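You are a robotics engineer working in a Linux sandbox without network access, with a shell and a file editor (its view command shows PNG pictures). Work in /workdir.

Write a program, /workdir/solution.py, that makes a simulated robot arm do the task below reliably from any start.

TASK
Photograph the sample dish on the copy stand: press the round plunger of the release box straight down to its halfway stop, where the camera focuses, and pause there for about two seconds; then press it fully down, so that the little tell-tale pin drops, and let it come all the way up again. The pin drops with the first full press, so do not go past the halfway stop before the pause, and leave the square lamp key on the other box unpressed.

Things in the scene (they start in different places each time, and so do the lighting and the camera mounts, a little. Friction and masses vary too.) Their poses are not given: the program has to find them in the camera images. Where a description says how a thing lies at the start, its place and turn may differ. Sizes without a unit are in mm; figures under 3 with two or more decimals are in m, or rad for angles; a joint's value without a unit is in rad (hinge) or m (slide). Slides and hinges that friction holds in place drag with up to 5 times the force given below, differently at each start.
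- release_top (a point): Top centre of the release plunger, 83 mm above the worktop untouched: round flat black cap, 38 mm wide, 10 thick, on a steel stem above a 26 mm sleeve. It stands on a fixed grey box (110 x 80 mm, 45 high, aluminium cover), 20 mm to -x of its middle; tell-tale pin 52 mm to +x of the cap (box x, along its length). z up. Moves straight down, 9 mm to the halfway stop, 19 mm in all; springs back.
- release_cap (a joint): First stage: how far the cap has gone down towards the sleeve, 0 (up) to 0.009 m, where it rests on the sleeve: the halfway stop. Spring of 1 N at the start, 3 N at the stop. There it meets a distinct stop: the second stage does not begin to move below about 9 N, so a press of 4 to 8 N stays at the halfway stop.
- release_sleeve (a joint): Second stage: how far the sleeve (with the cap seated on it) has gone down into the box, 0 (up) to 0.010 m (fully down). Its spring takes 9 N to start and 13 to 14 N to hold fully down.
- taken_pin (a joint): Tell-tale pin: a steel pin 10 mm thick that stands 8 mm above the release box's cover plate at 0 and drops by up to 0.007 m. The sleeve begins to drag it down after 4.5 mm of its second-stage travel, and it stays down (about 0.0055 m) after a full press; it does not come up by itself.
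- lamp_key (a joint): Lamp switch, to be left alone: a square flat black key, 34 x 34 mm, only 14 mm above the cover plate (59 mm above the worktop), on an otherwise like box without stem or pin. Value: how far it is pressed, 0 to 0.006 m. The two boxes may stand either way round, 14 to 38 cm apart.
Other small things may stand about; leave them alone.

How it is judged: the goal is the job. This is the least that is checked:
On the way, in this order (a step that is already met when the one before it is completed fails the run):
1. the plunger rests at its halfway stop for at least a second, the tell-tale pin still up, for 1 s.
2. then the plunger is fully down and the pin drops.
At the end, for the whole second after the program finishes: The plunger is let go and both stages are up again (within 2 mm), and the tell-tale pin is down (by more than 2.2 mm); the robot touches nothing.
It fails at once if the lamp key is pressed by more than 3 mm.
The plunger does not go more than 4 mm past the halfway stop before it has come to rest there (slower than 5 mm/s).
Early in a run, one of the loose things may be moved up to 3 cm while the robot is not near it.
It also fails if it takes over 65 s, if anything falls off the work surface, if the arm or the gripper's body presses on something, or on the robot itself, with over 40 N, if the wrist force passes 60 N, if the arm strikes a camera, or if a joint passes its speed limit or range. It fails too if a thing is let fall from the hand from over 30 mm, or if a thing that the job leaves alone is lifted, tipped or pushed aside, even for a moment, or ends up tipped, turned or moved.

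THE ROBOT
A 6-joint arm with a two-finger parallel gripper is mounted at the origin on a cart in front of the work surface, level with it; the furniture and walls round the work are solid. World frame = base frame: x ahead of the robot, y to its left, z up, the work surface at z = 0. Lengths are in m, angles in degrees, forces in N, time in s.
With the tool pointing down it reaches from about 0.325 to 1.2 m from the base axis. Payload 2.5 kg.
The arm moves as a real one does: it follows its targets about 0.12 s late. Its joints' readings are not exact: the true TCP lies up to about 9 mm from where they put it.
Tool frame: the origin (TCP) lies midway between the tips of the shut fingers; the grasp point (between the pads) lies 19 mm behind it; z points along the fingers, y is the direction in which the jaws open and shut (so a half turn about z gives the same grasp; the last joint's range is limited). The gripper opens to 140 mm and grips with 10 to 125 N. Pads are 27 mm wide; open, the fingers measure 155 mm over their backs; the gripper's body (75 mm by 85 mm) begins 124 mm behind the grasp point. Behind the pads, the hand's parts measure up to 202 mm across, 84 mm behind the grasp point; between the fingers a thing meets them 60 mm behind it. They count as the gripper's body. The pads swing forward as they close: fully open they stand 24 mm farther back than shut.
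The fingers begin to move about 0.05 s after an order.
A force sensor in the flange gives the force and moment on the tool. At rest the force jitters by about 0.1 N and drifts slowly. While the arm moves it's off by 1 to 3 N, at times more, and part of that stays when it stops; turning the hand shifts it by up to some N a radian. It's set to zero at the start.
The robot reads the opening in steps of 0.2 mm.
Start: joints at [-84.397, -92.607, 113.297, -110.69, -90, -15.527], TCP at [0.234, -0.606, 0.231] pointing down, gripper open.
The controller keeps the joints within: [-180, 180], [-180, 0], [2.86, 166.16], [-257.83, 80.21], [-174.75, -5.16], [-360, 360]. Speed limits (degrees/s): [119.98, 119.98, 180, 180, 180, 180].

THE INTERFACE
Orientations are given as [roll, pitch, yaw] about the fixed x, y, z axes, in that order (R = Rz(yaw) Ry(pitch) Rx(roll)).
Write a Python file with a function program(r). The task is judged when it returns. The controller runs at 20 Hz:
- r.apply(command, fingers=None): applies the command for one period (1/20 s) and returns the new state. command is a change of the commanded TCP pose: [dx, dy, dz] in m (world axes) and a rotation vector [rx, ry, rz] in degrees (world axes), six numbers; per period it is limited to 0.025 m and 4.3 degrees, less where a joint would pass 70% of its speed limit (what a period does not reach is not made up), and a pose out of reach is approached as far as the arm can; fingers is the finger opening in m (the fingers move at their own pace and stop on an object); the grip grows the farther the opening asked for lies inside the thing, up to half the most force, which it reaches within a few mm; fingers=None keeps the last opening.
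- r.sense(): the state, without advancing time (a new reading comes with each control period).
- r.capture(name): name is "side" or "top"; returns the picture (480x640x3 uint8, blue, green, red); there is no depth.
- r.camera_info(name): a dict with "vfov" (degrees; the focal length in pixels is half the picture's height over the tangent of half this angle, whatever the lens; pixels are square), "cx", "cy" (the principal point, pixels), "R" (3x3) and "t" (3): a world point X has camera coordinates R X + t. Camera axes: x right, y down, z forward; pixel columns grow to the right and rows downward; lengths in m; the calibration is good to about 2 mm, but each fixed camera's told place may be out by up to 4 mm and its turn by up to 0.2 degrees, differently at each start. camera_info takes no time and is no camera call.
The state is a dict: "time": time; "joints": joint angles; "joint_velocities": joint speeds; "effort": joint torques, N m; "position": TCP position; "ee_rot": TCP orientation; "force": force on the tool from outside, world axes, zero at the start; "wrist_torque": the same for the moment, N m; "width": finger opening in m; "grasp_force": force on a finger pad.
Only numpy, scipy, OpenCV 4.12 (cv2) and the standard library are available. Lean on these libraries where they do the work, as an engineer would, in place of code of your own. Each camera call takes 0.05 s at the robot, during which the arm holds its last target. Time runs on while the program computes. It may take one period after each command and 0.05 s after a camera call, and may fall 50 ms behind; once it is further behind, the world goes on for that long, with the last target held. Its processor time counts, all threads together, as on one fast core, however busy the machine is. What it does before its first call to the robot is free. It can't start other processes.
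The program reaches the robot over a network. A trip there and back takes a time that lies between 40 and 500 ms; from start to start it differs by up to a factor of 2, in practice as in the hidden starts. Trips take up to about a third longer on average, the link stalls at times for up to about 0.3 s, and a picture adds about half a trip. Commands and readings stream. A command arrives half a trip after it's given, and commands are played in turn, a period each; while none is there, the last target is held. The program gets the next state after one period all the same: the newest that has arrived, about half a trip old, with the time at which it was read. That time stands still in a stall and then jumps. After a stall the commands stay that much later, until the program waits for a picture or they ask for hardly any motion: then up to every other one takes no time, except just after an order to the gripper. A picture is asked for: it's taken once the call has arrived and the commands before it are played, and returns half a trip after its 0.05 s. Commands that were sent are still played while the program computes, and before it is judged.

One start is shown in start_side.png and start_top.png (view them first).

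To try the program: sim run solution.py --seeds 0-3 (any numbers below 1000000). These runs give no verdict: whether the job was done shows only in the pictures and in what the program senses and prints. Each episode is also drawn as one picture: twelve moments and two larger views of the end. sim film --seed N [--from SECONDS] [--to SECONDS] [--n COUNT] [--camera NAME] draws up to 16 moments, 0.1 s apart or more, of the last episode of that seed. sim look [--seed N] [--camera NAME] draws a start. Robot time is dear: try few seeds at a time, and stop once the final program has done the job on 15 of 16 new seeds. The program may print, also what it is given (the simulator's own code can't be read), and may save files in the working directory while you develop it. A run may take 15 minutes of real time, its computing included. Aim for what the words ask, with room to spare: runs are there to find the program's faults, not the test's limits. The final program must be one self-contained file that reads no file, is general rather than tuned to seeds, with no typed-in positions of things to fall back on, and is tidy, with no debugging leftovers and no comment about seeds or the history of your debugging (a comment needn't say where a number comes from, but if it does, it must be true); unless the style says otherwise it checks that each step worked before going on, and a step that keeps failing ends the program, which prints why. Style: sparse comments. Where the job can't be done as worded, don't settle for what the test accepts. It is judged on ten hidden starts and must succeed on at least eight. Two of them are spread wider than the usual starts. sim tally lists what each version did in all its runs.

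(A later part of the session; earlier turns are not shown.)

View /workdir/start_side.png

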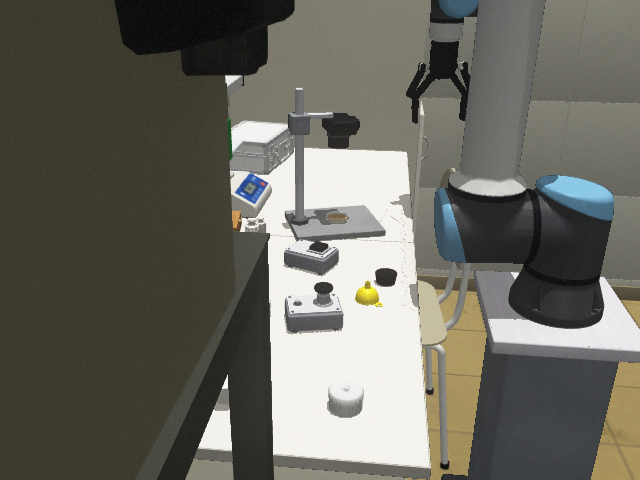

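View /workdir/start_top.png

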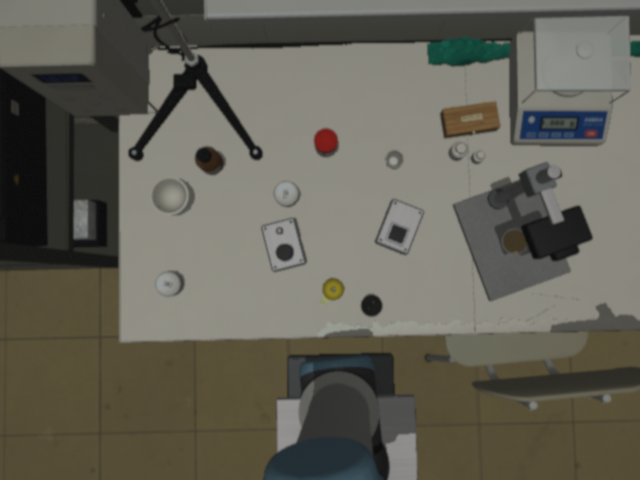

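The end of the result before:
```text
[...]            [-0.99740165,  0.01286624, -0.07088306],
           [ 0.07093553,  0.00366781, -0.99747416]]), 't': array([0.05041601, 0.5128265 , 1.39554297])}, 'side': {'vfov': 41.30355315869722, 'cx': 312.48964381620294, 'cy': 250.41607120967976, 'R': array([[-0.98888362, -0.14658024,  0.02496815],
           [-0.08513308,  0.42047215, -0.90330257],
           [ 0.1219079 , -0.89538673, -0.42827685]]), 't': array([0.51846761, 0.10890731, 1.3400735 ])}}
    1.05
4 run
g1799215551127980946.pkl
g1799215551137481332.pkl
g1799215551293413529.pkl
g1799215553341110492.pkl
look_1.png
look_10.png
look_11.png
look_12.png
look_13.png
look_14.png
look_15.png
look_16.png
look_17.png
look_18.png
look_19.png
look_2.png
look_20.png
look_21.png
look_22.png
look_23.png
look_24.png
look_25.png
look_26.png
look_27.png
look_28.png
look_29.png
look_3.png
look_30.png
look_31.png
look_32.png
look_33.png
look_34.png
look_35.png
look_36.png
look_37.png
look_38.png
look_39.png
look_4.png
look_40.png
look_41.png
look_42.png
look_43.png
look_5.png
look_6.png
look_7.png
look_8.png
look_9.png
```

```bash
cd /workdir; cat > m.py <<'E'
import cv2,numpy as np
ims=[cv2.imread(f'pics/look_{i}.png')[110:350,170:490] for i in range(4,44)]
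for k in range(2):
    a=ims[k*20:k*20+20]
    cv2.imwrite(f'd/m{k}.png',np.vstack([np.hstack(a[i*5:i*5+5]) for i in range(4)]))
import pickle,glob
t=[]
for f in sorted(glob.glob('d/g*.pkl')):
    d=pickle.load(open(f,'rb')); im,c=d['top']; print(-c['R'].T@c['t'], -d['side'][1]['R'].T@d['side'][1]['t'])
    t.append(cv2.resize(im[150:330,220:460],None,fx=3.3,fy=3.3,interpolation=cv2.INTER_CUBIC))
cv2.imwrite('d/z.png',np.vstack([np.hstack(t[:2]),np.hstack(t[2:])]))
E
python3 m.py
```

View /workdir/d/m0.png

View /workdir/d/m1.png

View /workdir/d/z.png

```text
[0.3976513  0.0392454  1.43326039] [0.38100383 1.23343842 0.66300632]
[0.41088288 0.05725906 1.40952168] [0.35895156 1.23452367 0.64531077]
[0.41313267 0.0458135  1.40662592] [0.37647806 1.23972317 0.66827298]
[0.41313433 0.03869477 1.42859922] [0.3586102  1.23008865 0.65935354]
```

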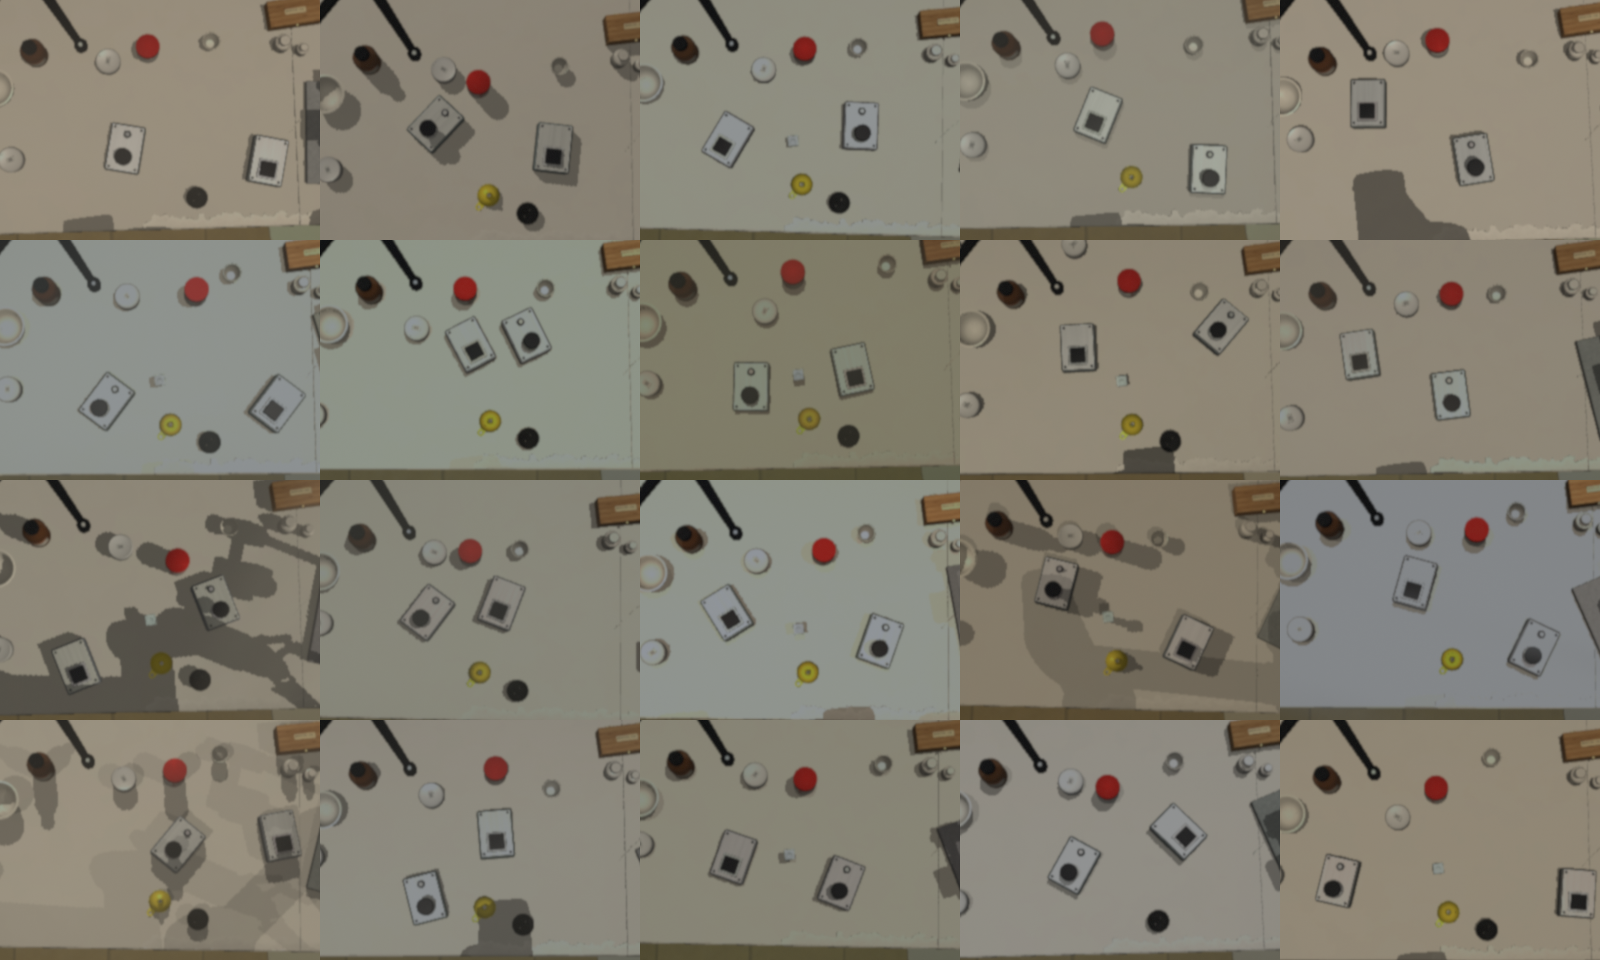

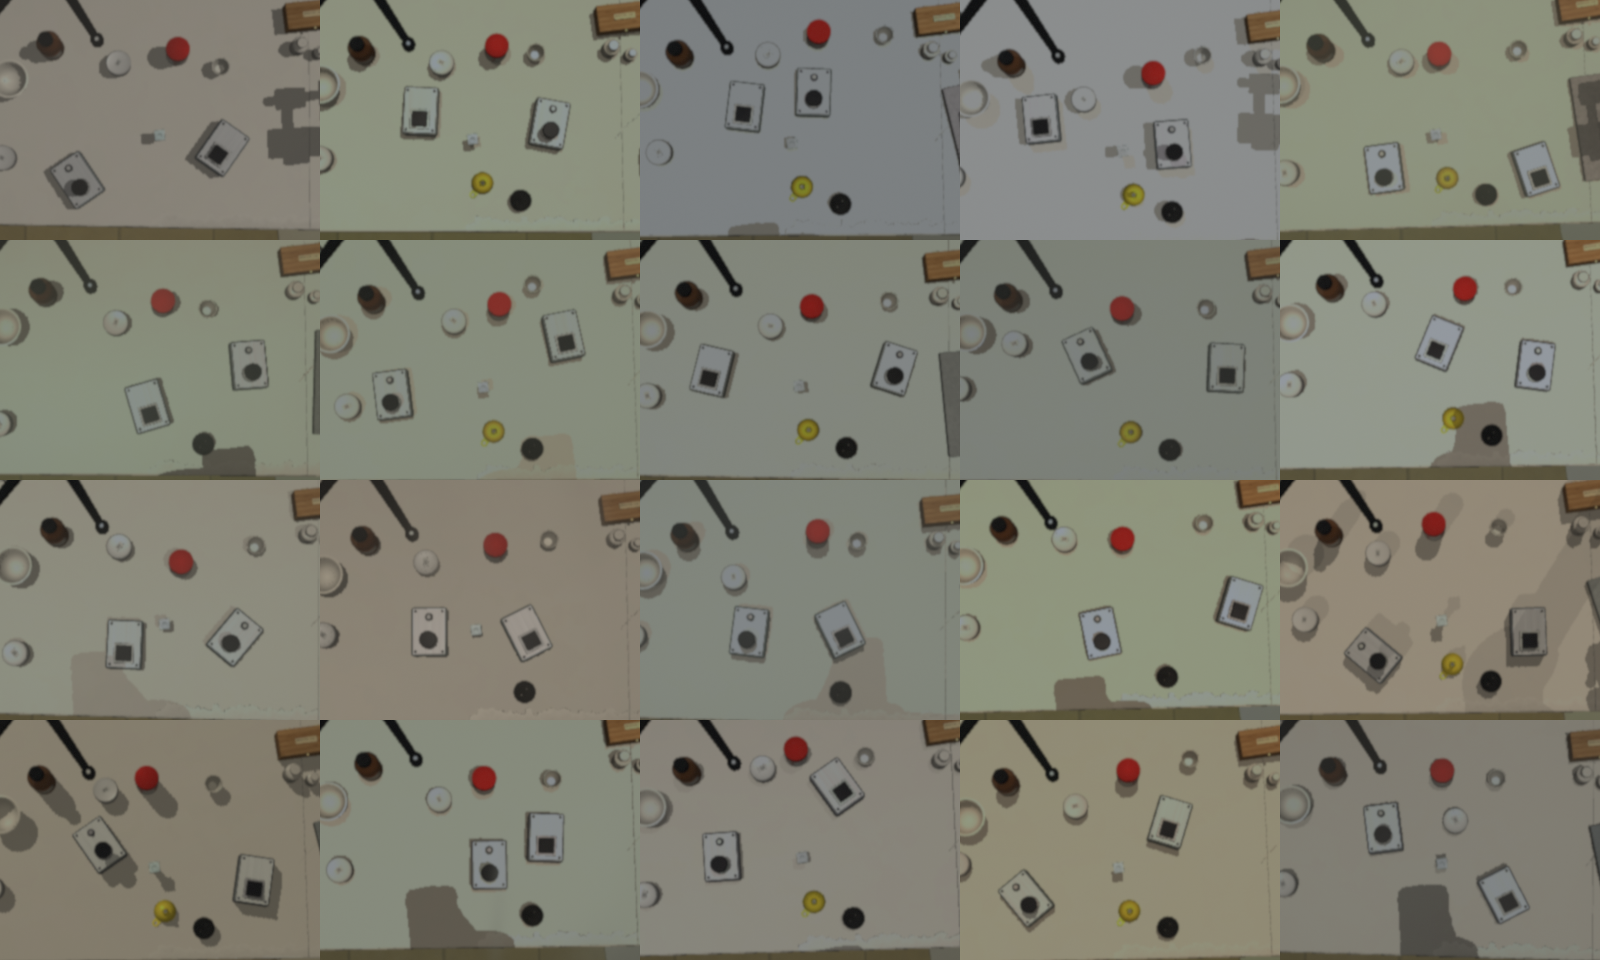

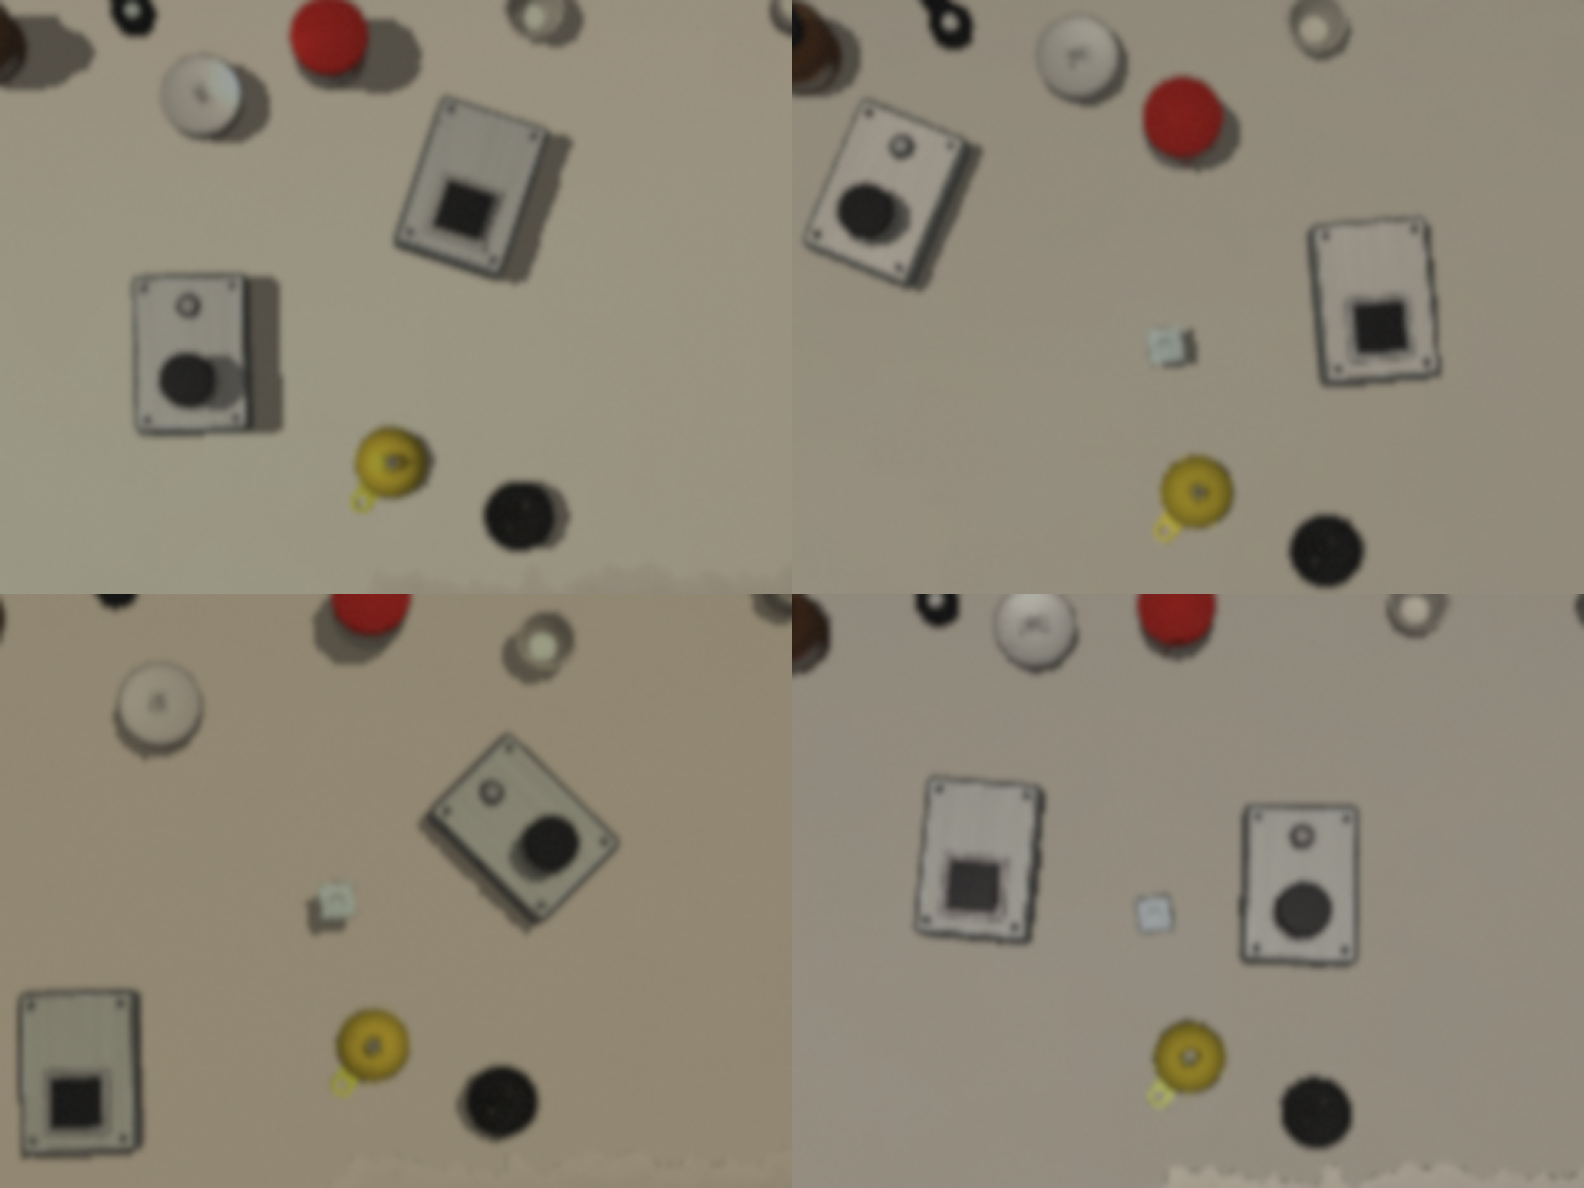

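```bash
cd /workdir; cat > vis.py <<'E'
import cv2
import numpy as np
from scipy import ndimage, optimize

CAP_Z, CAP_R = 0.083, 0.019
COVER_Z, BOX_L, BOX_W = 0.045, 0.110, 0.080
CAP_TO_MIDDLE, CAP_TO_PIN = 0.020, 0.052
REACH = (0.325, 1.0)


class View:
    """One picture with its camera, sampled at world points."""

    def __init__(self, image, info):
        self.level = np.log(image.max(axis=2).astype(np.float32) + 10)
        self.R, self.t = np.asarray(info["R"]), np.asarray(info["t"])
        self.focal = image.shape[0] / 2 / np.tan(np.radians(info["vfov"]) / 2)
        self.centre = np.array([info["cx"], info["cy"]])

    def sample(self, x, y, z):
        c = np.stack(np.broadcast_arrays(x, y, z), axis=-1) @ self.R.T + self.t
        uv = (self.focal * c[..., :2] / c[..., 2:] + self.centre).astype(np.float32)
        return cv2.remap(self.level, uv, None, cv2.INTER_CUBIC, borderMode=cv2.BORDER_REPLICATE)

    def patch(self, xy, yaw, u, v, z):
        c, s = np.cos(yaw), np.sin(yaw)
        return self.sample(xy[0] + c * u - s * v, xy[1] + s * u + c * v, z)


def grid(u0, u1, v0, v1, step):
    return np.meshgrid(np.arange(u0, u1 + step / 2, step), np.arange(v0, v1 + step / 2, step))


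def dark_spots(view, count=14):
    step = 0.002
    x, y = grid(0.2, REACH[1], -0.7, 0.7, step)
    flat = view.sample(x, y, CAP_Z)
    radius = np.hypot(*grid(-0.026, 0.026, -0.026, 0.026, step))
    disc = cv2.GaussianBlur((radius > CAP_R).astype(np.float32), (0, 0), 1)
    match = cv2.matchTemplate(flat, disc, cv2.TM_CCOEFF_NORMED)
    edge = len(disc) // 2
    x, y = x[edge:-edge, edge:-edge], y[edge:-edge, edge:-edge]
    reach = np.hypot(x, y)
    peak = (match == ndimage.maximum_filter(match, 15)) & (reach > REACH[0]) & (reach < REACH[1])
    order = np.argsort(-match[peak])[:count]
    return np.column_stack([x[peak], y[peak]])[order]


def fit_rim(view, xy):
    """Circle through the dark spot's edge: centre, radius, median misfit."""
    angle = np.linspace(0, 2 * np.pi, 48, endpoint=False)
    rays = np.column_stack([np.cos(angle), np.sin(angle)])
    r = np.arange(0.010, 0.029, 0.00025)
    level = view.patch(xy, 0, np.outer(rays[:, 0], r), np.outer(rays[:, 1], r), CAP_Z)
    slope = ndimage.gaussian_filter1d(level, 4, axis=1, order=1)
    rim = xy + rays * r[slope.argmax(axis=1), None]
    fit = optimize.least_squares(lambda p: np.linalg.norm(rim - p[:2], axis=1) - p[2],
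                                 [*xy, CAP_R], loss="cauchy", f_scale=0.0005)
    return fit.x[:2], fit.x[2], np.median(np.abs(fit.fun))


def ridges(patch):
    return cv2.GaussianBlur(patch, (0, 0), 0.6) - cv2.GaussianBlur(patch, (0, 0), 2)
E
cat > t1.py <<'E'
from vis import *
import pickle,glob
D=[pickle.load(open(f,'rb'))['top'] for f in sorted(glob.glob('d/g*.pkl'))]
out=[]
for im,c in D:
    v=View(im,c)
    best=[]
    for p in dark_spots(v):
        xy,r,e=fit_rim(v,p); print(np.round(xy,3),round(r*1e3,1),round(e*1e3,2)); best.append((abs(r-.0185)+3*e,xy))
    xy=min(best,key=lambda a:a[0])[1]
    u,w=grid(-.09,.09,-.09,.09,.0005)
    out.append(np.clip((np.exp(v.patch(xy,0,u,w,.045))-10)*1.5,0,255).astype(np.uint8))
    print()
cv2.imwrite('d/z.png',np.hstack(out))
# stand
def P(c):
    f=240/np.tan(np.radians(c['vfov'])/2);K=np.array([[f,0,c['cx']],[0,f,c['cy']],[0,0,1]]);return K@np.c_[c['R'],c['t']]
for f in sorted(glob.glob('d/g*.pkl')):
    d=pickle.load(open(f,'rb'))
    if abs(d['top'][1]['t'][0]-0.05769779)<1e-6:
        cv2.imwrite('d/s.png',np.hstack([d['top'][0],d['side'][0]])); pickle.dump((P(d['top'][1]),P(d['side'][1])),open('d/P.p','wb'))
E
python3 t1.py
```

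View /workdir/d/z.png

View /workdir/d/s.png

```text
[ 0.568 -0.029] 16.0 0.97
[0.46  0.158] 17.5 0.35
[ 0.365 -0.059] 21.6 0.29
[0.708 0.304] 15.8 0.66
[0.402 0.021] 23.1 0.78
[0.47  0.514] 19.1 3.83
[0.674 0.021] 24.5 0.69
[0.514 0.108] 14.5 1.63
[0.585 0.543] 20.2 1.69
[0.423 0.33 ] 14.0 1.44
[0.63  0.404] 14.6 1.67
[0.715 0.455] 15.4 0.8
[0.516 0.534] 13.9 1.45
[0.786 0.524] 17.7 3.0

[0.584 0.243] 17.4 0.49
[ 0.509 -0.094] 15.8 0.83
[ 0.364 -0.058] 21.8 0.19
[0.707 0.302] 16.0 0.45
[ 0.698 -0.259] 20.3 0.91
[ 0.79  -0.333] 20.5 1.04
[0.477 0.514] 18.5 2.73
[ 0.685 -0.304] 15.2 0.47
[0.715 0.454] 15.0 0.7
[0.782 0.518] 17.2 2.73
[0.636 0.017] 19.1 2.36
[ 0.593 -0.401] 22.4 0.32
[0.588 0.54 ] 17.7 1.6
[ 0.314 -0.61 ] 19.2 1.51

[ 0.527 -0.09 ] 17.3 0.3
[0.364 0.221] 15.8 0.88
[ 0.359 -0.054] 21.6 0.34
[ 0.686 -0.243] 16.3 0.8
[0.701 0.307] 16.0 0.44
[0.671 0.037] 24.7 0.7
[0.781 0.521] 16.2 2.77
[ 0.676 -0.29 ] 13.0 0.61
[ 0.596 -0.411] 22.5 0.57
[ 0.627 -0.5  ] 19.2 4.38
[0.473 0.517] 19.0 3.46
[0.709 0.459] 15.1 0.82
[ 0.785 -0.329] 19.9 1.24
[ 0.91  -0.212] 18.9 1.39

[ 0.496 -0.056] 18.0 0.33
[0.515 0.162] 16.7 0.9
[ 0.362 -0.063] 21.8 0.27
[0.703 0.299] 15.9 0.46
[0.778 0.511] 20.8 2.46
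[ 0.697 -0.261] 18.6 0.43
[ 0.79  -0.339] 19.6 1.48
[ 0.572 -0.453] 22.3 0.47
[0.469 0.505] 15.6 2.66
[ 0.599 -0.546] 18.5 2.67
[0.71  0.451] 15.1 0.8
[0.584 0.527] 12.9 1.74
[0.231 0.673] 15.6 2.95
[ 0.474 -0.43 ] 24.8 0.32
```

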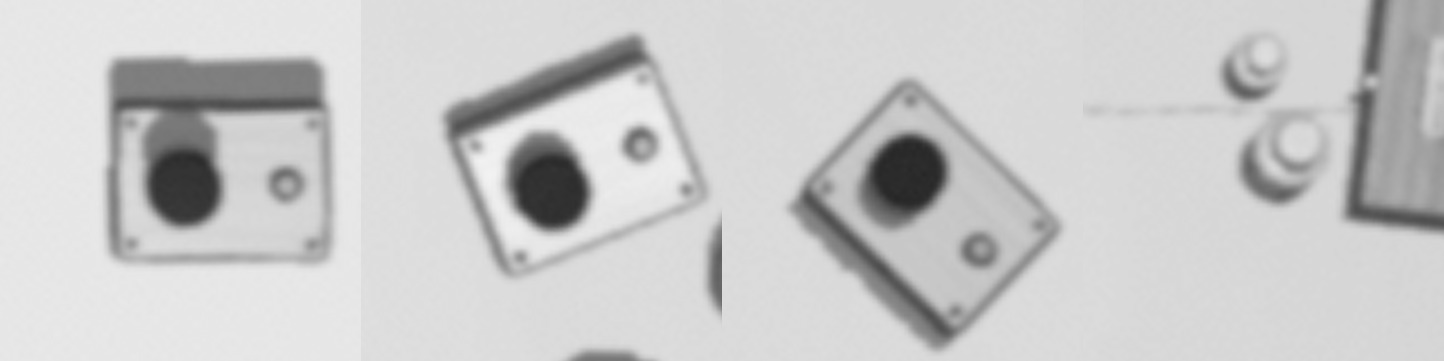

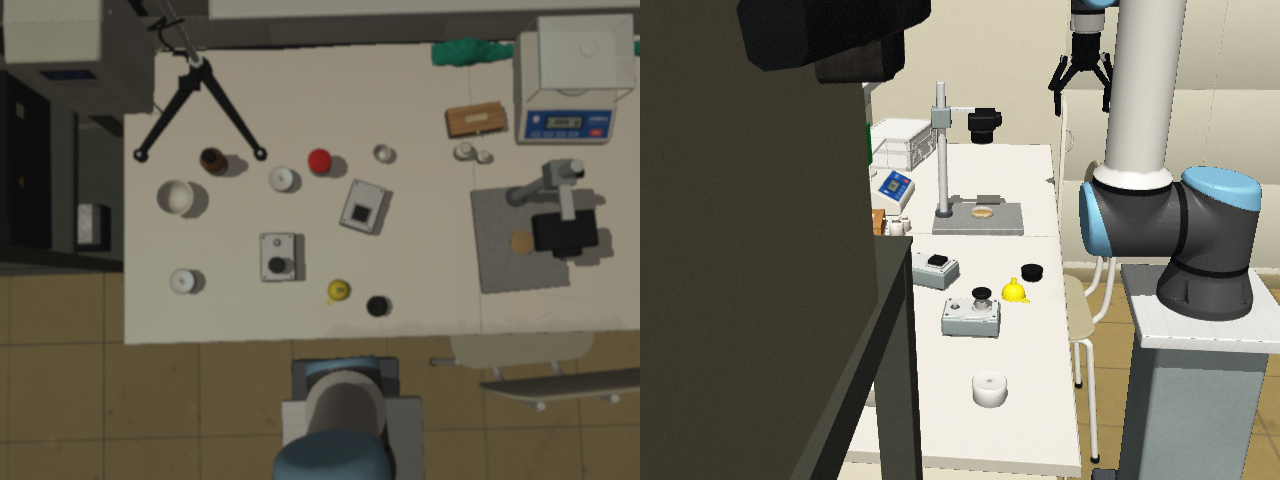

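```bash
cd /workdir; cat >> vis.py <<'E'


def cover_marks(u, v):
    """Expected dark marks on a cover, in box coordinates: outline, screws, collar of the pin."""
    def line(distance):
        return -np.exp(-0.5 * (distance / 0.002) ** 2)
    outline = line(np.maximum(np.abs(u) - BOX_L / 2, np.abs(v) - BOX_W / 2) + 0.0015)
    screws = line(np.hypot(np.abs(u) - BOX_L / 2 + 0.01, np.abs(v) - BOX_W / 2 + 0.01))
    collar = line(np.hypot(u + CAP_TO_MIDDLE - CAP_TO_PIN, v) - 0.007)
    return [ridges(m.astype(np.float32)) for m in (outline, screws, collar)]


def match_box(view, xy):
    """How well a release box fits under a cap at xy: scores for outline, screws and pin."""
    step, slack = 0.0015, 0.003
    u, v = grid(-0.060, 0.060, -0.045, 0.045, step)
    masks = [np.maximum(np.abs(u) - BOX_L / 2, np.abs(v) - BOX_W / 2) > -0.007,
             np.hypot(np.abs(u) - BOX_L / 2 + 0.01, np.abs(v) - BOX_W / 2 + 0.01) < 0.006,
             np.hypot(u + CAP_TO_MIDDLE - CAP_TO_PIN, v) < 0.013]
    marks = cover_marks(u, v)
    u, v = grid(-0.060 - slack, 0.060 + slack, -0.045 - slack, 0.045 + slack, step)
    best = np.zeros(3)
    for yaw in np.radians(np.arange(0, 360, 3)):
        seen = ridges(view.patch(xy, yaw, u + CAP_TO_MIDDLE, v, COVER_Z))
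        scores = np.nan_to_num([cv2.matchTemplate(seen, mark, cv2.TM_CCOEFF_NORMED, mask=mask.astype(np.uint8)).ravel()
                                for mark, mask in zip(marks, masks)], posinf=0, neginf=0)
        scores = scores[:, scores.sum(axis=0).argmax()]
        if scores.sum() > best.sum():
            best = scores
    return best
E
cat > t2.py <<'E'
from vis import *
import pickle,glob,time
D=[pickle.load(open(f,'rb'))['top'] for f in sorted(glob.glob('d/g*.pkl'))]
c0=D[0][1]
D+=[(cv2.imread(f'pics/look_{i}.png'),c0) for i in range(4,44)]+[(cv2.imread('start_top.png'),c0)]
for im,c in D:
    t=time.process_time()
    v=View(im,c)
    res=[]
    for p in dark_spots(v):
        xy,r,e=fit_rim(v,p)
        if not .013<r<.023: continue
        res.append((match_box(v,xy),xy,r,e))
    res.sort(key=lambda a:-a[0].sum())
    print(' | '.join('%s %s r%.1f e%.2f'%(np.round(a[0],2),np.round(a[1],2),a[2]*1e3,a[3]*1e3) for a in res[:3]),round(time.process_time()-t,1))
P1,P2=pickle.load(open('d/P.p','rb'))
for a,b in[((577,166),(300,84)),((565,230),(345,110))]:
    X=cv2.triangulatePoints(P1,P2,np.array(a,float),np.array(b,float)).ravel();print(X[:3]/X[3])
E
python3 t2.py
```

```text
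[0.67 0.64 0.79] [0.46 0.16] r17.5 e0.35 | [ 0.75  0.57 -0.17] [ 0.57 -0.03] r16.0 e0.97 | [0.06 0.01 0.84] [0.51 0.11] r14.5 e1.63 55.2
[0.49 0.67 0.73] [0.58 0.24] r17.4 e0.49 | [0.83 0.55 0.23] [ 0.51 -0.09] r15.8 e0.83 | [0.1  0.34 0.23] [ 0.36 -0.06] r21.8 e0.19 67.4
[0.63 0.67 0.69] [ 0.53 -0.09] r17.3 e0.30 | [0.81 0.51 0.04] [0.36 0.22] r15.8 e0.88 | [0.15 0.22 0.4 ] [0.7  0.31] r16.0 e0.44 59.9
[0.81 0.59 0.85] [ 0.5  -0.06] r18.0 e0.33 | [ 0.77  0.79 -0.09] [0.51 0.16] r16.7 e0.90 | [-0.    0.36  0.38] [ 0.57 -0.45] r22.3 e0.47 58.0
[0.86 0.69 0.76] [0.46 0.12] r18.2 e0.39 | [0.75 0.3  0.26] [ 0.42 -0.19] r16.5 e1.15 | [0.01 0.3  0.42] [ 0.36 -0.04] r22.4 e0.28 59.7
[0.64 0.75 0.79] [0.52 0.15] r17.1 e0.16 | [0.57 0.69 0.09] [ 0.45 -0.12] r16.2 e0.94 | [0.07 0.39 0.33] [ 0.65 -0.14] r17.3 e0.37 61.5
[0.56 0.46 0.91] [ 0.5 -0.1] r17.6 e0.37 | [0.82 0.44 0.17] [0.48 0.21] r15.8 e0.96 | [0.06 0.5  0.37] [ 0.28 -0.48] r19.2 e1.69 69.4
[0.51 0.62 0.86] [ 0.4  -0.15] r19.4 e0.71 | [ 0.67  0.9  -0.22] [0.53 0.1 ] r17.0 e0.89 | [0.05 0.41 0.31] [0.72 0.18] r15.0 e0.68 78.9
[0.62 0.63 0.92] [ 0.43 -0.03] r18.1 e0.20 | [0.53 0.65 0.13] [0.56 0.2 ] r16.5 e0.75 | [0.29 0.08 0.34] [ 0.77 -0.34] r20.1 e1.02 71.9
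[0.75 0.83 0.82] [0.43 0.18] r18.6 e0.24 | [0.57 0.48 0.19] [ 0.42 -0.2 ] r17.6 e0.86 | [0.04 0.33 0.37] [ 0.69 -0.52] r18.1 e1.62 59.8
[0.37 0.8  0.9 ] [ 0.57 -0.08] r17.4 e0.40 | [0.64 0.77 0.1 ] [0.55 0.05] r15.9 e0.98 | [0.01 0.22 0.49] [ 0.36 -0.06] r21.6 e0.16 67.6
[0.57 0.8  0.82] [0.46 0.15] r19.0 e0.26 | [0.53 0.66 0.04] [ 0.49 -0.08] r17.2 e0.99 | [0.15 0.22 0.44] [ 0.7  -0.27] r17.4 e0.66 68.7
[0.4  0.71 0.77] [ 0.59 -0.18] r16.9 e0.33 | [0.73 0.49 0.29] [0.55 0.13] r15.9 e0.88 | [0.23 0.36 0.2 ] [ 0.68 -0.14] r20.1 e0.35 82.0
[0.79 0.77 0.91] [0.44 0.02] r18.3 e0.26 | [ 0.78  0.6  -0.  ] [0.54 0.22] r16.9 e0.96 | [0.07 0.17 0.46] [ 0.62 -0.46] r18.9 e1.33 88.1
[0.58 0.6  0.79] [ 0.51 -0.09] r17.5 e0.39 | [0.73 0.66 0.04] [0.38 0.22] r17.1 e1.29 | [0.1  0.26 0.4 ] [ 0.7  -0.09] r20.0 e0.64 87.8
[0.77 0.86 0.75] [0.5  0.17] r18.4 e0.39 | [0.64 0.66 0.19] [ 0.51 -0.  ] r17.1 e0.88 | [0.15 0.29 0.28] [ 0.55 -0.59] r17.0 e2.47 91.2
[0.67 0.78 0.91] [ 0.42 -0.13] r17.5 e0.19 | [0.85 0.61 0.08] [0.5  0.19] r16.3 e0.89 | [0.04 0.42 0.33] [0.77 0.5 ] r17.8 e1.76 81.3
[0.73 0.74 0.71] [0.56 0.19] r16.7 e0.27 | [0.86 0.72 0.2 ] [ 0.42 -0.1 ] r16.2 e1.08 | [0.11 0.21 0.42] [ 0.38 -0.15] r21.0 e1.24 87.5
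[0.53 0.78 0.74] [ 0.41 -0.16] r18.4 e0.31 | [0.66 0.6  0.01] [0.56 0.1 ] r16.9 e0.96 | [0.09 0.39 0.29] [ 0.6  -0.46] r15.0 e0.91 84.7
[0.79 0.73 0.81] [0.51 0.01] r18.2 e0.33 | [0.22 0.4  0.14] [ 0.52 -0.23] r17.0 e0.90 | [0.1  0.26 0.33] [ 0.62 -0.52] r17.6 e1.44 87.2
[0.73 0.72 0.76] [0.39 0.16] r18.6 e0.28 | [0.84 0.79 0.2 ] [0.53 0.  ] r16.6 e0.92 | [0.26 0.14 0.43] [ 0.77 -0.34] r19.8 e1.43 90.6
[0.77 0.49 0.85] [ 0.42 -0.04] r17.4 e0.34 | [0.86 0.64 0.05] [0.48 0.19] r15.8 e1.10 | [0.11 0.19 0.51] [ 0.58 -0.43] r16.5 e4.61 75.1
[0.63 0.89 0.81] [0.47 0.15] r17.9 e0.18 | [0.73 0.39 0.12] [ 0.54 -0.11] r16.7 e1.12 | [0.07 0.22 0.53] [ 0.68 -0.24] r18.9 e1.53 85.3
[0.43 0.76 0.86] [0.43 0.28] r17.3 e0.25 | [ 0.66 -0.14  0.32] [ 0.39 -0.26] r16.1 e1.10 | [0.17 0.17 0.4 ] [ 0.57 -0.56] r19.7 e0.78 92.7
[0.83 0.85 0.9 ] [0.39 0.22] r17.8 e0.21 | [0.78 0.58 0.09] [ 0.45 -0.08] r16.4 e0.98 | [0.09 0.43 0.26] [0.49 0.07] r14.5 e1.40 81.2
[0.56 0.68 0.72] [ 0.51 -0.11] r18.1 e0.28 | [0.67 0.47 0.14] [0.54 0.17] r16.7 e1.03 | [0.2  0.31 0.19] [0.59 0.55] r13.1 e1.91 71.0
[0.62 0.85 0.83] [0.58 0.01] r17.4 e0.31 | [0.8  0.69 0.21] [0.55 0.16] r16.1 e0.78 | [0.07 0.25 0.48] [ 0.68 -0.25] r15.2 e0.94 72.6
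[0.87 0.77 0.72] [ 0.46 -0.08] r17.2 e0.32 | [0.65 0.54 0.1 ] [0.53 0.21] r16.2 e0.96 | [0.22 0.05 0.49] [ 0.65 -0.58] r17.5 e2.01 67.9
[0.76 0.9  0.93] [0.41 0.17] r18.7 e0.26 | [0.76 0.47 0.03] [ 0.4  -0.17] r17.1 e0.95 | [0.13 0.34 0.19] [0.72 0.31] r17.9 e0.62 64.9
[0.6  0.77 0.7 ] [ 0.5  -0.16] r18.3 e0.36 | [0.68 0.86 0.17] [0.42 0.06] r17.0 e0.89 | [0.07 0.51 0.18] [ 0.59 -0.48] r16.2 e1.38 73.7
[0.67 0.7  0.75] [0.45 0.24] r17.9 e0.26 | [ 0.58  0.47 -0.03] [ 0.57 -0.15] r17.0 e1.10 | [0.1 0.3 0.4] [ 0.55 -0.61] r16.6 e3.18 70.7
[0.65 0.59 0.76] [ 0.49 -0.17] r17.2 e0.19 | [0.78 0.28 0.27] [0.5  0.24] r16.8 e1.26 | [0.04 0.2  0.47] [0.48 0.52] r18.0 e3.27 63.1
[0.4  0.81 0.8 ] [0.53 0.11] r18.5 e0.39 | [0.62 0.49 0.32] [ 0.49 -0.19] r17.3 e1.13 | [0.14 0.25 0.33] [0.69 0.3 ] r17.1 e0.46 71.7
[0.54 0.83 0.92] [ 0.5  -0.17] r17.4 e0.29 | [0.89 0.87 0.15] [0.56 0.05] r16.0 e0.84 | [0.1  0.34 0.33] [ 0.69 -0.13] r19.1 e0.38 85.6
[0.71 0.83 0.75] [ 0.43 -0.11] r18.7 e0.40 | [0.64 0.7  0.07] [0.42 0.12] r17.0 e0.89 | [0.07 0.35 0.26] [0.48 0.5 ] r17.0 e2.45 86.3
[0.6  0.7  0.87] [0.45 0.16] r18.9 e0.50 | [0.79 0.74 0.1 ] [ 0.44 -0.07] r16.9 e1.14 | [0.02 0.25 0.43] [0.46 0.52] r16.8 e2.41 96.4
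[0.6  0.81 0.78] [0.45 0.16] r18.8 e0.38 | [0.73 0.76 0.15] [ 0.45 -0.06] r17.1 e0.83 | [0.14 0.22 0.4 ] [0.7 0.3] r17.4 e0.54 77.4
[0.89 0.74 0.87] [0.44 0.08] r18.0 e0.21 | [0.7  0.27 0.38] [ 0.5  -0.22] r16.8 e1.06 | [0.09 0.33 0.45] [ 0.7  -0.26] r17.9 e0.55 94.6
[0.66 0.78 0.88] [0.4  0.18] r16.8 e0.23 | [ 0.74  0.52 -0.02] [ 0.44 -0.15] r16.1 e1.02 | [0.03 0.28 0.47] [ 0.41 -0.34] r15.6 e1.51 96.2
[0.68 0.73 0.62] [0.52 0.17] r17.0 e0.31 | [ 0.7   0.59 -0.01] [ 0.42 -0.16] r16.3 e1.12 | [-0.04  0.22  0.5 ] [0.44 0.02] r15.1 e0.62 83.3
[0.74 0.76 0.86] [0.46 0.02] r18.1 e0.20 | [0.58 0.69 0.25] [ 0.52 -0.11] r16.6 e1.11 | [0.07 0.43 0.29] [ 0.7  -0.28] r19.6 e0.77 83.9
[0.43 0.75 0.86] [0.49 0.22] r17.8 e0.34 | [0.56 0.52 0.02] [ 0.64 -0.06] r16.3 e0.90 | [0.04 0.37 0.4 ] [0.5  0.03] r16.5 e0.90 96.8
[0.67 0.67 0.86] [0.4  0.24] r17.0 e0.26 | [0.83 0.45 0.32] [ 0.55 -0.07] r16.3 e1.03 | [0.11 0.31 0.4 ] [0.68 0.3 ] r15.8 e0.43 76.7
[0.64 0.86 0.77] [0.55 0.17] r18.3 e0.36 | [0.69 0.66 0.11] [ 0.39 -0.11] r17.0 e1.06 | [0.11 0.41 0.18] [0.49 0.03] r18.1 e1.95 87.1
[0.8  0.64 0.7 ] [0.49 0.14] r18.0 e0.24 | [0.86 0.71 0.23] [ 0.52 -0.11] r16.3 e0.88 | [0.15 0.32 0.34] [ 0.37 -0.05] r21.6 e0.15 74.8
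[ 0.60701155 -0.39767873  0.36376317]
[ 0.49634869 -0.39471179  0.29905876]
```

```bash
cd /workdir; python3 - <<'E'
s=open('vis.py').read()
s=s[:s.index('def cover_marks')]
s=s.replace('''c = np.stack(np.broadcast_arrays(x, y, z), axis=-1) @ self.R.T + self.t''','''c = np.einsum("ij,j...->...i", self.R, np.broadcast_arrays(x, y, z)) + self.t''')
s=s.replace('''    def patch(self, xy, yaw, u, v, z):
        c, s = np.cos(yaw), np.sin(yaw)
        return self.sample(xy[0] + c * u - s * v, xy[1] + s * u + c * v, z)

''','').replace("view.patch(xy, 0, np.outer(rays[:, 0], r), np.outer(rays[:, 1], r), CAP_Z)","view.sample(xy[0] + np.outer(rays[:, 0], r), xy[1] + np.outer(rays[:, 1], r), CAP_Z)")
s=s.replace("REACH = (0.325, 1.0)\n","REACH = (0.325, 1.0)\nCELL = 0.0015\n\ncv2.setNumThreads(1)\n")
s+='''def cover_marks():
    """Dark marks of the cover (outline, screws, collar of the pin) as points about the cap and their shades."""
    u, v = grid(-0.060, 0.060, -0.045, 0.045, CELL)
    outside = np.maximum(np.abs(u) - BOX_L / 2, np.abs(v) - BOX_W / 2)
    from_screw = np.hypot(np.abs(u) - BOX_L / 2 + 0.01, np.abs(v) - BOX_W / 2 + 0.01)
    from_pin = np.hypot(u + CAP_TO_MIDDLE - CAP_TO_PIN, v)
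    marks = []
    for distance, region in ((outside + 0.0015, outside > -0.007),
                             (from_screw, from_screw < 0.006),
                             (from_pin - 0.007, from_pin < 0.013)):
        shade = ridges(-np.exp(-0.5 * (distance / 0.002) ** 2))[region]
        shade -= shade.mean()
        points = (u + CAP_TO_MIDDLE + 1j * v)[region] / CELL
        marks.append((points, (shade / np.linalg.norm(shade)).astype(np.float32)))
    return marks


def match_box(view, xy, marks):
    """Correlation of each cover mark, for the best turn and shift of a box under a cap at xy."""
    x, y = grid(-0.105, 0.105, -0.105, 0.105, CELL)
    seen = ridges(view.sample(xy[0] + x, xy[1] + y, COVER_Z))
    turns = np.exp(1j * np.radians(np.arange(0, 360, 3)))
    du, dv = grid(-2, 2, -2, 2, 1)
    origins = (du + 1j * dv).ravel() + len(seen) // 2 * (1 + 1j)
    scores = []
    for points, shade in marks:
        at = np.outer(turns, points).astype(np.complex64) + origins.astype(np.complex64)[:, None, None]
        values = cv2.remap(seen, at.view(np.float32).reshape(-1, len(points), 2), None, cv2.INTER_LINEAR)
        scores.append(np.einsum("ij,j->i", values, shade) / (values.std(axis=1) * np.sqrt(len(points)) + 1e-6))
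    scores = np.array(scores)
    return scores[:, scores.sum(axis=0).argmax()]
'''
open('vis.py','w').write(s)
E
sed -i 's/match_box(v,xy)/match_box(v,xy,cover_marks())/' t2.py; python3 t2.py
cat vis.py > probe.py; cat >> probe.py <<'E'

import pickle,time
from scipy.spatial.transform import Rotation
def program(r):
    marks=cover_marks()
    log=[];pics={}
    v=View(r.capture('top'),r.camera_info('top'))
    res=[]
    for p in dark_spots(v):
        xy,rad,e=fit_rim(v,p)
        if .014<rad<.021 and e<.001: res.append((match_box(v,xy,marks).min(),xy))
    xy=max(res,key=lambda a:a[0])[1]; print(xy)
    s=r.sense(); cmd=np.r_[s['position'],s['ee_rot'][2]]
    def ap(d,f=None):
        s=r.apply([*d[:3],0,0,d[3]],f); cmd[:]+=d
        log.append(np.r_[s['time'],cmd[2],s['position'],s['force'],s['wrist_torque'],s['width']]); return s
    def go(g,T):
        a=cmd.copy();n=int(T*20)
        for i in range(1,n+1):
            u=i/n;u=u*u*(3-2*u); s=ap(a+(np.array(g)-a)*u-cmd,0.)
        return s
    def wait(T):
        for i in range(int(T*20)): s=ap(np.zeros(4))
        return s
    yaw=np.degrees(np.arctan2(xy[1],xy[0]))
    go([*cmd[:2],.46,cmd[3]],1.5)
    go([*xy,.46,yaw],3.5)
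    go([*xy,.103,yaw],3)
    s=wait(1.5); print(s,cmd)
    for n in('top','side'): pics[n]=(r.capture(n),r.camera_info(n))
    f0=np.mean([l[7] for l in log[-8:]])
    while cmd[2]>.06:
        s=ap(np.array([0,0,-.0001,0]))
        if s['force'][2]-f0>2.0:break
    wait(1.5)
    for n in('side',): pics['c'+n]=(r.capture(n),r.camera_info(n))
    for k in range(24):
        go(cmd-[0,0,.0004,0],.1); s=wait(.7)
        if s['force'][2]-f0>5.5:break
    wait(2)
    while cmd[2]>.05:
        s=ap(np.array([0,0,-.0001,0]))
        if s['force'][2]-f0>16:break
    wait(1)
    go([*xy,.103,yaw],4); wait(1)
    pics['e']=(r.capture('side'),0)
    pickle.dump((np.array(log),pics,xy),open('/workdir/d/p%d.pkl'%time.time_ns(),'wb'))
E
sim run probe.py --seeds 2
```

```text
[0.67 0.62 0.78] [0.46 0.16] r17.5 e0.35 | [ 0.8   0.51 -0.22] [ 0.57 -0.03] r16.0 e0.97 | [0.09 0.04 0.79] [0.51 0.11] r14.5 e1.63 5.3
[0.35 0.74 0.78] [0.58 0.24] r17.4 e0.49 | [0.82 0.53 0.21] [ 0.51 -0.09] r15.8 e0.83 | [0.08 0.19 0.45] [ 0.36 -0.06] r21.8 e0.19 4.0
[0.48 0.68 0.78] [ 0.53 -0.09] r17.3 e0.30 | [0.81 0.49 0.04] [0.36 0.22] r15.8 e0.88 | [0.08 0.23 0.44] [0.7  0.31] r16.0 e0.44 4.2
[0.8  0.55 0.84] [ 0.5  -0.06] r18.0 e0.33 | [0.63 0.79 0.03] [0.51 0.16] r16.7 e0.90 | [0.1  0.37 0.27] [0.23 0.67] r15.6 e2.95 3.3
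[0.86 0.64 0.74] [0.46 0.12] r18.2 e0.39 | [0.77 0.25 0.3 ] [ 0.42 -0.19] r16.5 e1.15 | [0.03 0.29 0.42] [ 0.36 -0.04] r22.4 e0.28 2.8
[0.63 0.73 0.79] [0.52 0.15] r17.1 e0.16 | [0.54 0.72 0.08] [ 0.45 -0.12] r16.2 e0.94 | [-0.    0.31  0.48] [ 0.65 -0.14] r17.3 e0.37 3.8
[0.57 0.44 0.91] [ 0.5 -0.1] r17.6 e0.37 | [0.81 0.53 0.16] [0.48 0.21] r15.8 e0.96 | [0.06 0.54 0.34] [ 0.28 -0.48] r19.2 e1.69 6.1
[0.49 0.57 0.84] [ 0.4  -0.15] r19.4 e0.71 | [ 0.73  0.78 -0.22] [0.53 0.1 ] r17.0 e0.89 | [0.04 0.42 0.35] [0.72 0.18] r15.0 e0.68 3.3
[0.59 0.63 0.91] [ 0.43 -0.03] r18.1 e0.20 | [0.5  0.63 0.14] [0.56 0.2 ] r16.5 e0.75 | [0.08 0.27 0.34] [ 0.91 -0.39] r18.1 e1.94 3.1
[0.74 0.83 0.82] [0.43 0.18] r18.6 e0.24 | [0.46 0.13 0.21] [ 0.42 -0.2 ] r17.6 e0.86 | [0.02 0.37 0.36] [0.49 0.05] r14.9 e0.69 4.2
[0.56 0.71 0.8 ] [ 0.57 -0.08] r17.4 e0.40 | [0.68 0.72 0.1 ] [0.55 0.05] r15.9 e0.98 | [0.05 0.22 0.46] [ 0.36 -0.06] r21.6 e0.16 3.5
[0.54 0.82 0.83] [0.46 0.15] r19.0 e0.26 | [0.47 0.7  0.06] [ 0.49 -0.08] r17.2 e0.99 | [0.15 0.2  0.42] [ 0.7  -0.27] r17.4 e0.66 4.6
[0.49 0.71 0.71] [ 0.59 -0.18] r16.9 e0.33 | [0.72 0.48 0.29] [0.55 0.13] r15.9 e0.88 | [0.22 0.37 0.2 ] [ 0.68 -0.14] r20.1 e0.35 4.6
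[0.8  0.76 0.92] [0.44 0.02] r18.3 e0.26 | [0.74 0.51 0.02] [0.54 0.22] r16.9 e0.96 | [0.06 0.41 0.22] [ 0.3  -0.36] r16.1 e2.04 4.1
[0.66 0.49 0.79] [ 0.51 -0.09] r17.5 e0.39 | [ 0.72  0.74 -0.01] [0.38 0.22] r17.1 e1.29 | [0.09 0.24 0.42] [ 0.7  -0.09] r20.0 e0.64 2.6
[0.62 0.81 0.77] [0.5  0.17] r18.4 e0.39 | [0.67 0.51 0.27] [ 0.51 -0.  ] r17.1 e0.88 | [0.2  0.27 0.28] [ 0.55 -0.59] r17.0 e2.47 2.8
[0.64 0.74 0.88] [ 0.42 -0.13] r17.5 e0.19 | [0.82 0.58 0.09] [0.5  0.19] r16.3 e0.89 | [0.18 0.35 0.23] [ 0.66 -0.27] r17.6 e0.28 4.9
[0.75 0.68 0.65] [0.56 0.19] r16.7 e0.27 | [0.77 0.78 0.17] [ 0.42 -0.1 ] r16.2 e1.08 | [0.11 0.2  0.42] [ 0.38 -0.15] r21.0 e1.24 5.0
[0.6  0.67 0.6 ] [ 0.41 -0.16] r18.4 e0.31 | [ 0.73  0.45 -0.02] [0.56 0.1 ] r16.9 e0.96 | [0.12 0.2  0.45] [ 0.69 -0.28] r17.6 e0.58 4.2
[0.74 0.75 0.82] [0.51 0.01] r18.2 e0.33 | [ 0.48 -0.04  0.25] [ 0.52 -0.23] r17.0 e0.90 | [-0.    0.26  0.41] [ 0.59 -0.43] r22.4 e0.46 3.2
[0.62 0.73 0.77] [0.39 0.16] r18.6 e0.28 | [0.83 0.75 0.2 ] [0.53 0.  ] r16.6 e0.92 | [0.21 0.14 0.47] [ 0.77 -0.34] r19.8 e1.43 6.4
[0.68 0.51 0.88] [ 0.42 -0.04] r17.4 e0.34 | [0.85 0.73 0.06] [0.48 0.19] r15.8 e1.10 | [0.17 0.14 0.55] [ 0.58 -0.43] r16.5 e4.61 2.7
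[0.63 0.76 0.87] [0.47 0.15] r17.9 e0.18 | [0.55 0.62 0.16] [ 0.54 -0.11] r16.7 e1.12 | [0.06 0.25 0.53] [ 0.68 -0.24] r18.9 e1.53 3.9
[0.45 0.79 0.86] [0.43 0.28] r17.3 e0.25 | [0.49 0.04 0.3 ] [ 0.39 -0.26] r16.1 e1.10 | [0.05 0.3  0.4 ] [ 0.34 -0.06] r22.0 e0.30 4.3
[0.82 0.84 0.89] [0.39 0.22] r17.8 e0.21 | [0.77 0.56 0.1 ] [ 0.45 -0.08] r16.4 e0.98 | [0.14 0.32 0.26] [ 0.68 -0.25] r20.2 e2.72 3.3
[0.52 0.65 0.72] [ 0.51 -0.11] r18.1 e0.28 | [0.67 0.48 0.1 ] [0.54 0.17] r16.7 e1.03 | [-0.    0.22  0.51] [0.72 0.46] r15.7 e0.96 2.8
[0.62 0.83 0.83] [0.58 0.01] r17.4 e0.31 | [0.79 0.68 0.24] [0.55 0.16] r16.1 e0.78 | [0.08 0.27 0.48] [ 0.68 -0.25] r15.2 e0.94 5.2
[0.86 0.75 0.71] [ 0.46 -0.08] r17.2 e0.32 | [0.51 0.57 0.18] [0.53 0.21] r16.2 e0.96 | [0.21 0.03 0.48] [ 0.65 -0.58] r17.5 e2.01 3.0
[0.78 0.89 0.93] [0.41 0.17] r18.7 e0.26 | [0.71 0.48 0.07] [ 0.4  -0.17] r17.1 e0.95 | [0.12 0.27 0.3 ] [ 0.65 -0.46] r16.8 e2.03 3.0
[0.59 0.74 0.69] [ 0.5  -0.16] r18.3 e0.36 | [0.67 0.88 0.18] [0.42 0.06] r17.0 e0.89 | [0.05 0.3  0.35] [ 0.68 -0.26] r18.8 e0.42 3.2
[0.65 0.68 0.75] [0.45 0.24] r17.9 e0.26 | [ 0.57  0.51 -0.05] [ 0.57 -0.15] r17.0 e1.10 | [0.06 0.31 0.34] [ 0.55 -0.61] r16.6 e3.18 2.4
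[0.55 0.65 0.8 ] [ 0.49 -0.17] r17.2 e0.19 | [0.72 0.48 0.26] [0.5  0.24] r16.8 e1.26 | [-0.    0.22  0.5 ] [ 0.34 -0.06] r21.7 e0.20 2.3
[0.4  0.77 0.78] [0.53 0.11] r18.5 e0.39 | [0.56 0.46 0.33] [ 0.49 -0.19] r17.3 e1.13 | [0.09 0.26 0.38] [0.69 0.3 ] r17.1 e0.46 3.0
[0.57 0.78 0.89] [ 0.5  -0.17] r17.4 e0.29 | [0.9  0.8  0.15] [0.56 0.05] r16.0 e0.84 | [0.1  0.38 0.34] [ 0.69 -0.13] r19.1 e0.38 2.1
[0.76 0.83 0.67] [ 0.43 -0.11] r18.7 e0.40 | [0.53 0.65 0.19] [0.42 0.12] r17.0 e0.89 | [0.15 0.2  0.31] [0.71 0.28] r16.8 e0.58 3.8
[0.59 0.69 0.87] [0.45 0.16] r18.9 e0.50 | [0.71 0.79 0.19] [ 0.44 -0.07] r16.9 e1.14 | [0.05 0.18 0.45] [ 0.75 -0.34] r19.6 e1.13 2.7
[0.6  0.78 0.74] [0.45 0.16] r18.8 e0.38 | [0.6  0.82 0.17] [ 0.45 -0.06] r17.1 e0.83 | [0.01 0.4  0.38] [0.69 0.19] r14.7 e0.87 3.2
[0.89 0.73 0.85] [0.44 0.08] r18.0 e0.21 | [0.73 0.02 0.42] [ 0.5  -0.22] r16.8 e1.06 | [0.03 0.4  0.44] [ 0.7  -0.26] r17.9 e0.55 2.1
[0.61 0.71 0.91] [0.4  0.18] r16.8 e0.23 | [ 0.72  0.5  -0.01] [ 0.44 -0.15] r16.1 e1.02 | [0.03 0.29 0.45] [ 0.41 -0.34] r15.6 e1.51 2.6
[0.59 0.77 0.68] [0.52 0.17] r17.0 e0.31 | [0.63 0.52 0.04] [ 0.42 -0.16] r16.3 e1.12 | [0.06 0.33 0.29] [0.36 0.02] r19.9 e0.81 2.7
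[0.72 0.75 0.86] [0.46 0.02] r18.1 e0.20 | [0.61 0.6  0.29] [ 0.52 -0.11] r16.6 e1.11 | [0.04 0.43 0.3 ] [ 0.7  -0.28] r19.6 e0.77 2.9
[0.4  0.72 0.84] [0.49 0.22] r17.8 e0.34 | [0.63 0.29 0.09] [ 0.64 -0.06] r16.3 e0.90 | [0.15 0.24 0.38] [ 0.7  -0.27] r17.8 e0.40 4.1
[0.66 0.72 0.87] [0.4  0.24] r17.0 e0.26 | [0.75 0.58 0.31] [ 0.55 -0.07] r16.3 e1.03 | [0.12 0.31 0.44] [0.68 0.3 ] r15.8 e0.43 3.5
[0.62 0.85 0.79] [0.55 0.17] r18.3 e0.36 | [0.71 0.61 0.13] [ 0.39 -0.11] r17.0 e1.06 | [0.15 0.43 0.17] [0.49 0.03] r18.1 e1.95 2.8
[0.55 0.65 0.8 ] [0.49 0.14] r18.0 e0.24 | [0.78 0.78 0.27] [ 0.52 -0.11] r16.3 e0.88 | [0.17 0.25 0.36] [ 0.37 -0.05] r21.6 e0.15 3.1
[ 0.60701155 -0.39767873  0.36376317]
[ 0.49634869 -0.39471179  0.29905876]
seed 2: ran (49.61 s, 0.33 s of it while the program computed)
  peaks (forces smoothed over 0.04 s; joint_speed as a share of its limit): {'wrist_N': 36.38, 'joint_speed': 0.4}
  printed:
    [0.46035227 0.15794487]
    {'time': 10.1917, 'joints': array([  -2.00721911, -103.44238576,  136.77967111, -123.33719183,
            -89.99979287,  -20.94731997]), 'joint_velocities': array([ 0.03443664, -0.02079716,  0.02873771, -0.0009579 ,  0.0294593 ,
            0.01485025]), 'effort': array([-2.99860416e-02, -1.77965252e+01, -4.02498854e+01, -4.28598140e+00,
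           -2.84753942e-02, -8.10630090e-03]), 'position': array([0.46035432, 0.15797413, 0.10298763]), 'ee_rot': array([-1.79999773e+02,  1.32878380e-05,  1.89401009e+01]), 'force': array([-0.82638073,  1.5460199 ,  0.14381537]), 'wrist_torque': array([-0.00144935, -0.00157243, -0.00627434]), 'grasp_force': 0.0, 'width': 0.0} [ 0.46035227  0.15794487  0.103      18.9368724 ]
seed 2 drawn, picture: /workdir/pics/film_5_2.png
1 run
```

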